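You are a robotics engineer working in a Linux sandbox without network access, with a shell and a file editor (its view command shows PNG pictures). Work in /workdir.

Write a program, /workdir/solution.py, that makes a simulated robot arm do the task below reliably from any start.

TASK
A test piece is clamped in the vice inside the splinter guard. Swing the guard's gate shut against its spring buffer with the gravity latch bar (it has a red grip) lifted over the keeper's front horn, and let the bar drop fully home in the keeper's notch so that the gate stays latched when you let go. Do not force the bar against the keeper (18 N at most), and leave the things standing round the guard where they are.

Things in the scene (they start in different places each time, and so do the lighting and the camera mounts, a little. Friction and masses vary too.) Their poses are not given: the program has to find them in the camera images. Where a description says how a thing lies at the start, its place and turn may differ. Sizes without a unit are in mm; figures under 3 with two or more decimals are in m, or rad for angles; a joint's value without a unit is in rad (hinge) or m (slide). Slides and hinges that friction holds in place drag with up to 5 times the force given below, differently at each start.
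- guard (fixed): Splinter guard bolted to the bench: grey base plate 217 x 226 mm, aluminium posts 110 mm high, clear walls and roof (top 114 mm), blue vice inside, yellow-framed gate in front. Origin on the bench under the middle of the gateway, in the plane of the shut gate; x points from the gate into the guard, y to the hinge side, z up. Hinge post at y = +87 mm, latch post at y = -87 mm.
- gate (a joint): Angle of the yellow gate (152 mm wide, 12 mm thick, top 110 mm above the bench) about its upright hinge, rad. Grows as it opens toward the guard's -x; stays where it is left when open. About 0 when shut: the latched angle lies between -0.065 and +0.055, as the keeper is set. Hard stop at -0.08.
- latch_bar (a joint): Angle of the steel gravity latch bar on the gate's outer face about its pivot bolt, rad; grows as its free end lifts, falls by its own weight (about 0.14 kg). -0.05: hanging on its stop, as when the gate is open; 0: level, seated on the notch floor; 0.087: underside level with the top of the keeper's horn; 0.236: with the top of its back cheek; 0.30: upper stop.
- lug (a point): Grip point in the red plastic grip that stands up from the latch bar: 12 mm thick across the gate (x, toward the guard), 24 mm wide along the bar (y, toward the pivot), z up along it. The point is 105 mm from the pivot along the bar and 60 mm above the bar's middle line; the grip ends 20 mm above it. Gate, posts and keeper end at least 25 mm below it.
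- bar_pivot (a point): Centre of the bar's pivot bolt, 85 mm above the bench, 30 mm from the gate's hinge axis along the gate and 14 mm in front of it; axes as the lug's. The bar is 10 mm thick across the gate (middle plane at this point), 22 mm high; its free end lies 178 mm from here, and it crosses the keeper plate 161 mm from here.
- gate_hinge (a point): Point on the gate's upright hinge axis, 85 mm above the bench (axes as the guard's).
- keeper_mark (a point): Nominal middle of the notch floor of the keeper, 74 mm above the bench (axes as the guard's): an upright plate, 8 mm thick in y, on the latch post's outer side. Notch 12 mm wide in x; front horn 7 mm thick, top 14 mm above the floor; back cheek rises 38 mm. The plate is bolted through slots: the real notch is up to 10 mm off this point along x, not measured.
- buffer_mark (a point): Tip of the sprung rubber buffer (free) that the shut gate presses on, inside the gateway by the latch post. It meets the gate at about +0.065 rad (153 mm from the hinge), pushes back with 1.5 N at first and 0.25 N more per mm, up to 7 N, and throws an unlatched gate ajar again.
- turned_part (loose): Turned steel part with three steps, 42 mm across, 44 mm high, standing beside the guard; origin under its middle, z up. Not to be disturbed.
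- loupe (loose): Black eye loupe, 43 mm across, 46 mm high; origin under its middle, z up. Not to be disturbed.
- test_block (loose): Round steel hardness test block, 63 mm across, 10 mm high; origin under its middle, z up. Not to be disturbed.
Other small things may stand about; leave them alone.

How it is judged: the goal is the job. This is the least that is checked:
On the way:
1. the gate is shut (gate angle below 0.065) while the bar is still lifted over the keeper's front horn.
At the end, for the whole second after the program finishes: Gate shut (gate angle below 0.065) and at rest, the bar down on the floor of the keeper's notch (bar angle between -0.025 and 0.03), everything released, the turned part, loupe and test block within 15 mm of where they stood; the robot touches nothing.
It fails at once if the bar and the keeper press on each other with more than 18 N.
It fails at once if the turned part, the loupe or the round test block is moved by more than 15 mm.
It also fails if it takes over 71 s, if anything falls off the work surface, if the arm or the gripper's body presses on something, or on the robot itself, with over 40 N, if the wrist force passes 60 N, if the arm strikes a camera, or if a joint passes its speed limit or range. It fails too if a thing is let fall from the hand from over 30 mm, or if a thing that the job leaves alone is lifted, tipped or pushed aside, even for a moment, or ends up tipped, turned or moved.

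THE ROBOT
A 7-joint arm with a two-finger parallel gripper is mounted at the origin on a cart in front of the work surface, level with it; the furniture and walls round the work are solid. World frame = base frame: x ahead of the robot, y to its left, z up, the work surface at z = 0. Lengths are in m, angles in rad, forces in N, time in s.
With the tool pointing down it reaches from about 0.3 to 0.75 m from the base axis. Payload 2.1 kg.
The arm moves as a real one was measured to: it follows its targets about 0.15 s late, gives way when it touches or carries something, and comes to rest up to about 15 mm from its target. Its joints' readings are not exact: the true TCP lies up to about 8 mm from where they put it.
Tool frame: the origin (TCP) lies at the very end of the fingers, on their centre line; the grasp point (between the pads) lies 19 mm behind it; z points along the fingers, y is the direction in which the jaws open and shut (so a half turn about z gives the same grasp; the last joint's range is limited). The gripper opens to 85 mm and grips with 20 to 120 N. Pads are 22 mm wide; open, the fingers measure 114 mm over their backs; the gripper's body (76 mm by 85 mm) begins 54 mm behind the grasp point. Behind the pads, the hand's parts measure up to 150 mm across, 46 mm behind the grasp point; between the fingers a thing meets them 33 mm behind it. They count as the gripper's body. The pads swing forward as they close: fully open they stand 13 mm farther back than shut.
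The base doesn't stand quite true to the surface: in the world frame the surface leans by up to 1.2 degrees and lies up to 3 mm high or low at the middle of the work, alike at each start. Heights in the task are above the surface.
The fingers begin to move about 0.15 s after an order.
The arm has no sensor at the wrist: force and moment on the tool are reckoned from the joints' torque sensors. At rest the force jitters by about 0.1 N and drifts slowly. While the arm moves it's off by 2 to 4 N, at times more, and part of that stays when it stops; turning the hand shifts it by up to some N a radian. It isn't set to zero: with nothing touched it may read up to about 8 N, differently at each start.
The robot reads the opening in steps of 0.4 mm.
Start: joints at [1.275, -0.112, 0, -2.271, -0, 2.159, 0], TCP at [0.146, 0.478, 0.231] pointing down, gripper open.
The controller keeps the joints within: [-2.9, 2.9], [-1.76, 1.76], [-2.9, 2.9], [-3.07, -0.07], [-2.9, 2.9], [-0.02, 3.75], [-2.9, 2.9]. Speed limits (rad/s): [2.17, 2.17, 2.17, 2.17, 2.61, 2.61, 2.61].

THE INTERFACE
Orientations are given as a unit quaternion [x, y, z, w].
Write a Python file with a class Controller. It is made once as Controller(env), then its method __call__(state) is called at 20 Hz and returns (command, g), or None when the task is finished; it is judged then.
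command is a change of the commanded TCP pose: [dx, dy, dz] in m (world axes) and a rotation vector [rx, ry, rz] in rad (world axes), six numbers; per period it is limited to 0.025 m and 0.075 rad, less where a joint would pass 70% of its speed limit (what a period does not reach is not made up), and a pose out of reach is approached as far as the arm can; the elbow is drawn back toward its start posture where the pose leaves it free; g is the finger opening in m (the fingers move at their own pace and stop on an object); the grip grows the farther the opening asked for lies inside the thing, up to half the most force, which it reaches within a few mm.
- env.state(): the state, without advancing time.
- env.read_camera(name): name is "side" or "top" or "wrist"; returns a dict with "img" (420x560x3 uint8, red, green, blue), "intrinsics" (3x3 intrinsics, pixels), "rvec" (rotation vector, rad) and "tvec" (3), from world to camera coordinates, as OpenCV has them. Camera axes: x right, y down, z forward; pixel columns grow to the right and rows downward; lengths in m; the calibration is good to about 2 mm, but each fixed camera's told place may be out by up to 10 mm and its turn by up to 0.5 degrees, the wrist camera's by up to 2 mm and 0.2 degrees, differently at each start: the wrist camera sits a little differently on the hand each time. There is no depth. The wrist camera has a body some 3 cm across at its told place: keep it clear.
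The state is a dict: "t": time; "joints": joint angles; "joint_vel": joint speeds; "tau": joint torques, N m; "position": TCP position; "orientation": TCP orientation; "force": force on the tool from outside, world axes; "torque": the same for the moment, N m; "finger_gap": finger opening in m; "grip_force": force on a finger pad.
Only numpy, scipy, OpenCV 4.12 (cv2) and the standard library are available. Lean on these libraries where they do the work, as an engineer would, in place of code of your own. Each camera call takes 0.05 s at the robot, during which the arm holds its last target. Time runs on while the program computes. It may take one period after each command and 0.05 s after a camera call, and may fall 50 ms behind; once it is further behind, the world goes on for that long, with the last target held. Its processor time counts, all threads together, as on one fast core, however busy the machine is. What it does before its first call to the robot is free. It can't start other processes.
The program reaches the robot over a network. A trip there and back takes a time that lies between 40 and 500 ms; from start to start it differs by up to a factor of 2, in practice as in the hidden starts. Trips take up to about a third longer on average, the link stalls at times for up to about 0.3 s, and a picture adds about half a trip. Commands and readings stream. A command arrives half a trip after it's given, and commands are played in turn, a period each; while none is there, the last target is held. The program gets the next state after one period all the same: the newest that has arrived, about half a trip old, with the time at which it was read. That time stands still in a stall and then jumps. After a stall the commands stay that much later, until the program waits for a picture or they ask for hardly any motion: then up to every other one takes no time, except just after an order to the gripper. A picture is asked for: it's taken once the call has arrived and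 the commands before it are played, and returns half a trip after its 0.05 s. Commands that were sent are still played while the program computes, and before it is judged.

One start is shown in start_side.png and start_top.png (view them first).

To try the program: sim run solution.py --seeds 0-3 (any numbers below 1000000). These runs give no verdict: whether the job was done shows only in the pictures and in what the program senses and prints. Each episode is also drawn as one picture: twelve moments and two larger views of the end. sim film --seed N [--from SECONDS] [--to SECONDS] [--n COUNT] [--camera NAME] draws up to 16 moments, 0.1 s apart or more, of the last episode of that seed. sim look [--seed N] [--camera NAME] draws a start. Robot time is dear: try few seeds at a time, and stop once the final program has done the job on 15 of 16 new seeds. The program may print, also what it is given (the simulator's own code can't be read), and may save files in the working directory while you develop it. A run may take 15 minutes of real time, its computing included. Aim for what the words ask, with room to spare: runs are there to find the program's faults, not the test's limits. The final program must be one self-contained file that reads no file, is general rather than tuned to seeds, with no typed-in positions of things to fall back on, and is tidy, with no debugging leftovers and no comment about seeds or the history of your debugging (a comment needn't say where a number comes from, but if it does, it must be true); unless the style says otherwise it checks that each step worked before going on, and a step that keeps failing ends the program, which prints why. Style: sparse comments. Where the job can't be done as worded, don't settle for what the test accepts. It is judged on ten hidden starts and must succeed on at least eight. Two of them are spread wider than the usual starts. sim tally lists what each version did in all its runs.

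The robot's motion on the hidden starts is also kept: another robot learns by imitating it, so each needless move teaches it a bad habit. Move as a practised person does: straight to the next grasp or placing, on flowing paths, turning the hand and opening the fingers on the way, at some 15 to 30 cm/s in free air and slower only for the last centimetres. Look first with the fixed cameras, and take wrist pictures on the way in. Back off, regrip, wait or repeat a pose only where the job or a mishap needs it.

View /workdir/start_side.png

View /workdir/start_top.png

```bash
cd /workdir; ls -la; sim --help; sim run --help; sim look --help; sim film --help; python -c "import matplotlib; print('mpl')"; nproc
```

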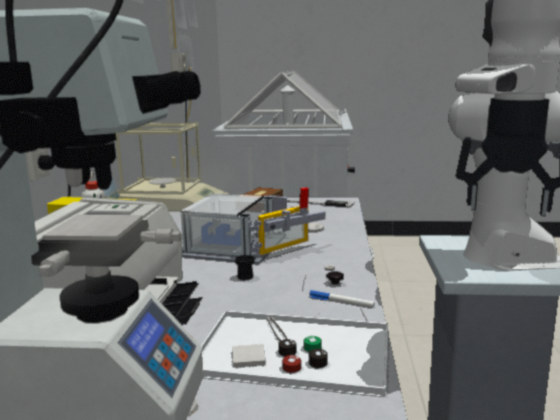

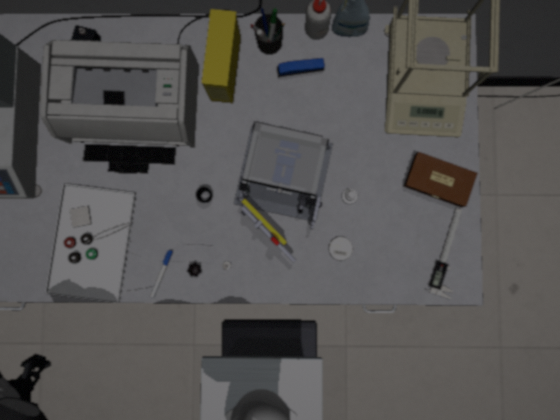

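```text
total 556
drwxr-xr-x  3 agent agent   4096 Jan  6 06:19 .
drwxr-xr-x 23 root  root    4096 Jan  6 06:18 ..
drwxr-xr-x  2 agent agent   4096 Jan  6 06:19 pics
-rw-r--r--  1 agent agent 305158 Jan  1  1970 start_side.png
-rw-r--r--  1 agent agent 247845 Jan  1  1970 start_top.png
usage: sim [-h] {run,look,film,tally} ...

positional arguments:
  {run,look,film,tally}

options:
  -h, --help            show this help message and exit
usage: sim run [-h] [--seeds SEEDS] [--film] program

positional arguments:
  program

options:
  -h, --help     show this help message and exit
  --seeds SEEDS
  --film
usage: sim look [-h] [--seed SEED] [--camera CAMERA]

options:
  -h, --help       show this help message and exit
  --seed SEED
  --camera CAMERA
usage: sim film [-h] [--seed SEED] [--from START] [--to STOP] [--n N]
                [--camera CAMERA]

options:
  -h, --help       show this help message and exit
  --seed SEED
  --from START
  --to STOP
  --n N
  --camera CAMERA
4
Traceback (most recent call last):
  File "<string>", line 1, in <module>
    import matplotlib; print('mpl')
    ^^^^^^^^^^^^^^^^^
ModuleNotFoundError: No module named 'matplotlib'
```

```bash
cd /workdir; mkdir -p data; cat > grab.py <<'E'
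import numpy as np, pickle, time, os
class Controller:
    def __init__(s, env):
        s.env=env
        d={}
        st=env.state(); print(st)
        for n in ("top","side","wrist"):
            d[n]=env.read_camera(n); print(n, env.state()["t"], {k:v for k,v in d[n].items() if k!='img'})
        d['state']=env.state()
        k=len(os.listdir('/workdir/data'))
        pickle.dump(d,open(f'/workdir/data/s{k}.pkl','wb'))
    def __call__(s, st):
        return None
E
sim run grab.py --seeds 0; ls data pics; sim look --seed 1 --camera top; sim tally
```

```text
seed 0: ran (2.98 s)
  peaks (forces smoothed over 0.04 s; joint_speed as a share of its limit): {'wrist_N': 0.04, 'joint_speed': 0.0}
  printed:
    {'t': 0.0, 'joints': array([ 1.27499312e+00, -1.11759251e-01,  1.34990222e-05, -2.27225235e+00,
           -1.29318604e-07,  2.15932256e+00,  1.30822987e-05]), 'joint_vel': array([-0.00220136, -0.00106973, -0.00168864, -0.0001923 ,  0.00095882,
            0.00312101,  0.00035061]), 'tau': array([  0.63034834, -27.97766901,   0.45532881,  23.44559998,
             0.94900849,   2.05628435,  -0.16250114]), 'position': array([0.14558453, 0.47774997, 0.23074741]), 'orientation': array([ 8.03588029e-01,  5.95185633e-01, -4.69830137e-04,  3.48997601e-04]), 'force': array([ 2.51977898,  2.6858547 , -4.36119954]), 'torque': array([ 0.35280764, -0.61393888, -0.17511223]), 'grip_force': 0.0, 'finger_gap': 0.08543999999999999}
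    top 0.375 {'intrinsics': array([[532.88185235,   0.        , 277.88558461],
           [  0.        , 532.88185235, 205.43899222],
           [  0.        ,   0.        ,   1.        ]]), 'rvec': array([ 2.19165514, -2.19123999,  0.08253228]), 'tvec': array([-0.03335756,  0.54927851,  1.38292087])}
    side 0.9583 {'intrinsics': array([[532.36054457,   0.        , 281.62133381],
           [  0.        , 532.36054457, 206.29320963],
           [  0.        ,   0.        ,   1.        ]]), 'rvec': array([ 0.13825474, -2.42852593,  1.8861808 ]), 'tvec': array([0.51427161, 0.12706754, 1.2455347 ])}
    wrist 1.4917 {'intrinsics': array([[375.46753861,   0.        , 278.68510203],
           [  0.        , 375.46753861, 203.41844481],
           [  0.        ,   0.        ,   1.        ]]), 'rvec': array([-0.45290418, -3.04133762, -0.41596471]), 'tvec': array([-0.01921087, -0.51600254,  0.24253242])}
1 run
data:
s0.pkl

pics:
picture: /workdir/pics/look_1.png
version 1, grab.py: 1 runs, on seeds 0; peak wrist force 0 N, highest fall 0 mm, largest shift of a thing to be left alone 0 mm
The program as it stands hasn't run.
```

```bash
cd /workdir; sed -i 's/; print(st)//; s/; print(n, env.*$/; print(n, env.state()["t"])/' grab.py; sim run grab.py --seeds 1-7 | grep -v peaks; cat > v.py <<'E'
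import pickle, cv2, numpy as np
rows=[]
T=[];S=[]
for k in range(8):
    d=pickle.load(open(f'data/s{k}.pkl','rb'))
    for n in ('top','side','wrist'):
        c=d[n];R=cv2.Rodrigues(c['rvec'])[0]; print(k,n,(-R.T@c['tvec']).round(3),R[2].round(3),c['intrinsics'][0,0].round(1))
    T.append(cv2.resize(d['top']['img'][90:320,170:400],None,fx=2,fy=2,interpolation=cv2.INTER_CUBIC))
    S.append(cv2.resize(d['side']['img'][150:310,150:380],None,fx=2,fy=2,interpolation=cv2.INTER_CUBIC))
cv2.imwrite('pics/t.png',np.vstack([np.hstack(T[:4]),np.hstack(T[4:])])[...,::-1])
cv2.imwrite('pics/s.png',np.vstack([np.hstack(S[:4]),np.hstack(S[4:])])[...,::-1])
cv2.imwrite('pics/w.png',d['wrist']['img'][...,::-1])
c=d['wrist'];R=cv2.Rodrigues(c['rvec'])[0]
from scipy.spatial.transform import Rotation as Ro
Rt=Ro.from_quat(d['state']['orientation']).as_matrix()
print(Rt.T@(-R.T@c['tvec']-d['state']['position']), Rt.T@R.T, Rt)
E
python v.py
```

View /workdir/pics/t.png

View /workdir/pics/s.png

View /workdir/pics/w.png

```text
seed 1: ran (2.48 s)
  printed:
    top 0.2667
    side 0.6917
    wrist 1.0667
seed 2: ran (2.28 s)
  printed:
    top 0.2333
    side 0.5333
    wrist 0.875
seed 3: ran (2.88 s)
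  printed:
    top 0.3667
    side 0.9167
    wrist 1.4333
seed 4: ran (2.29 s)
  printed:
    top 0.2333
    side 0.5667
    wrist 0.9
seed 5: ran (2.38 s)
  printed:
    top 0.2333
    side 0.6167
    wrist 0.975
seed 6: ran (2.22 s)
  printed:
    top 0.225
    side 0.5167
    wrist 0.8333
seed 7: ran (2.32 s)
  printed:
    top 0.2333
    side 0.5667
    wrist 0.9167
7 run
0 top [ 0.456 -0.021  1.417] [ 0.067 -0.008 -0.998] 532.9
0 side [0.384 1.225 0.429] [ 0.105 -0.963 -0.248] 532.4
0 wrist [0.108 0.419 0.372] [ 0.077  0.257 -0.963] 375.5
1 top [ 0.45  -0.031  1.409] [ 0.043 -0.011 -0.999] 532.9
1 side [0.402 1.23  0.453] [ 0.086 -0.96  -0.266] 532.4
1 wrist [0.108 0.419 0.372] [ 0.077  0.257 -0.963] 375.5
2 top [ 0.441 -0.04   1.443] [ 0.066 -0.003 -0.998] 532.9
2 side [0.409 1.227 0.448] [ 0.107 -0.96  -0.26 ] 532.4
2 wrist [0.108 0.419 0.372] [ 0.077  0.257 -0.963] 375.5
3 top [ 0.455 -0.04   1.437] [ 0.05  -0.007 -0.999] 532.9
3 side [0.384 1.226 0.446] [ 0.113 -0.959 -0.261] 532.4
3 wrist [0.108 0.419 0.372] [ 0.077  0.257 -0.963] 375.5
4 top [ 0.453 -0.033  1.404] [ 0.069 -0.015 -0.998] 532.9
4 side [0.391 1.229 0.453] [ 0.114 -0.96  -0.255] 532.4
4 wrist [0.108 0.419 0.372] [ 0.077  0.257 -0.963] 375.5
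5 top [ 0.429 -0.033  1.436] [ 0.076 -0.011 -0.997] 532.9
5 side [0.411 1.219 0.441] [ 0.088 -0.961 -0.264] 532.4
5 wrist [0.108 0.419 0.372] [ 0.077  0.257 -0.963] 375.5
6 top [ 0.436 -0.051  1.439] [ 0.063 -0.004 -0.998] 532.9
6 side [0.386 1.224 0.457] [ 0.105 -0.957 -0.272] 532.4
6 wrist [0.108 0.419 0.372] [ 0.077  0.257 -0.963] 375.5
7 top [ 0.451 -0.024  1.407] [ 0.053 -0.034 -0.998] 532.9
7 side [0.385 1.208 0.426] [ 0.112 -0.964 -0.242] 532.4
7 wrist [0.108 0.419 0.372] [ 0.077  0.257 -0.963] 375.5
[-0.06761968 -0.01889295 -0.14130793] [[-3.03543794e-04  9.63006799e-01  2.69476925e-01]
 [-9.99999264e-01  2.43335269e-05 -1.21337633e-03]
 [-1.17504698e-03 -2.69477095e-01  9.63006082e-01]] [[ 2.91503979e-01  9.56569550e-01 -3.53988754e-04]
 [ 9.56568896e-01 -2.91504194e-01 -1.11858228e-03]
 [-1.17319096e-03 -1.25434457e-05 -9.99999312e-01]]
```

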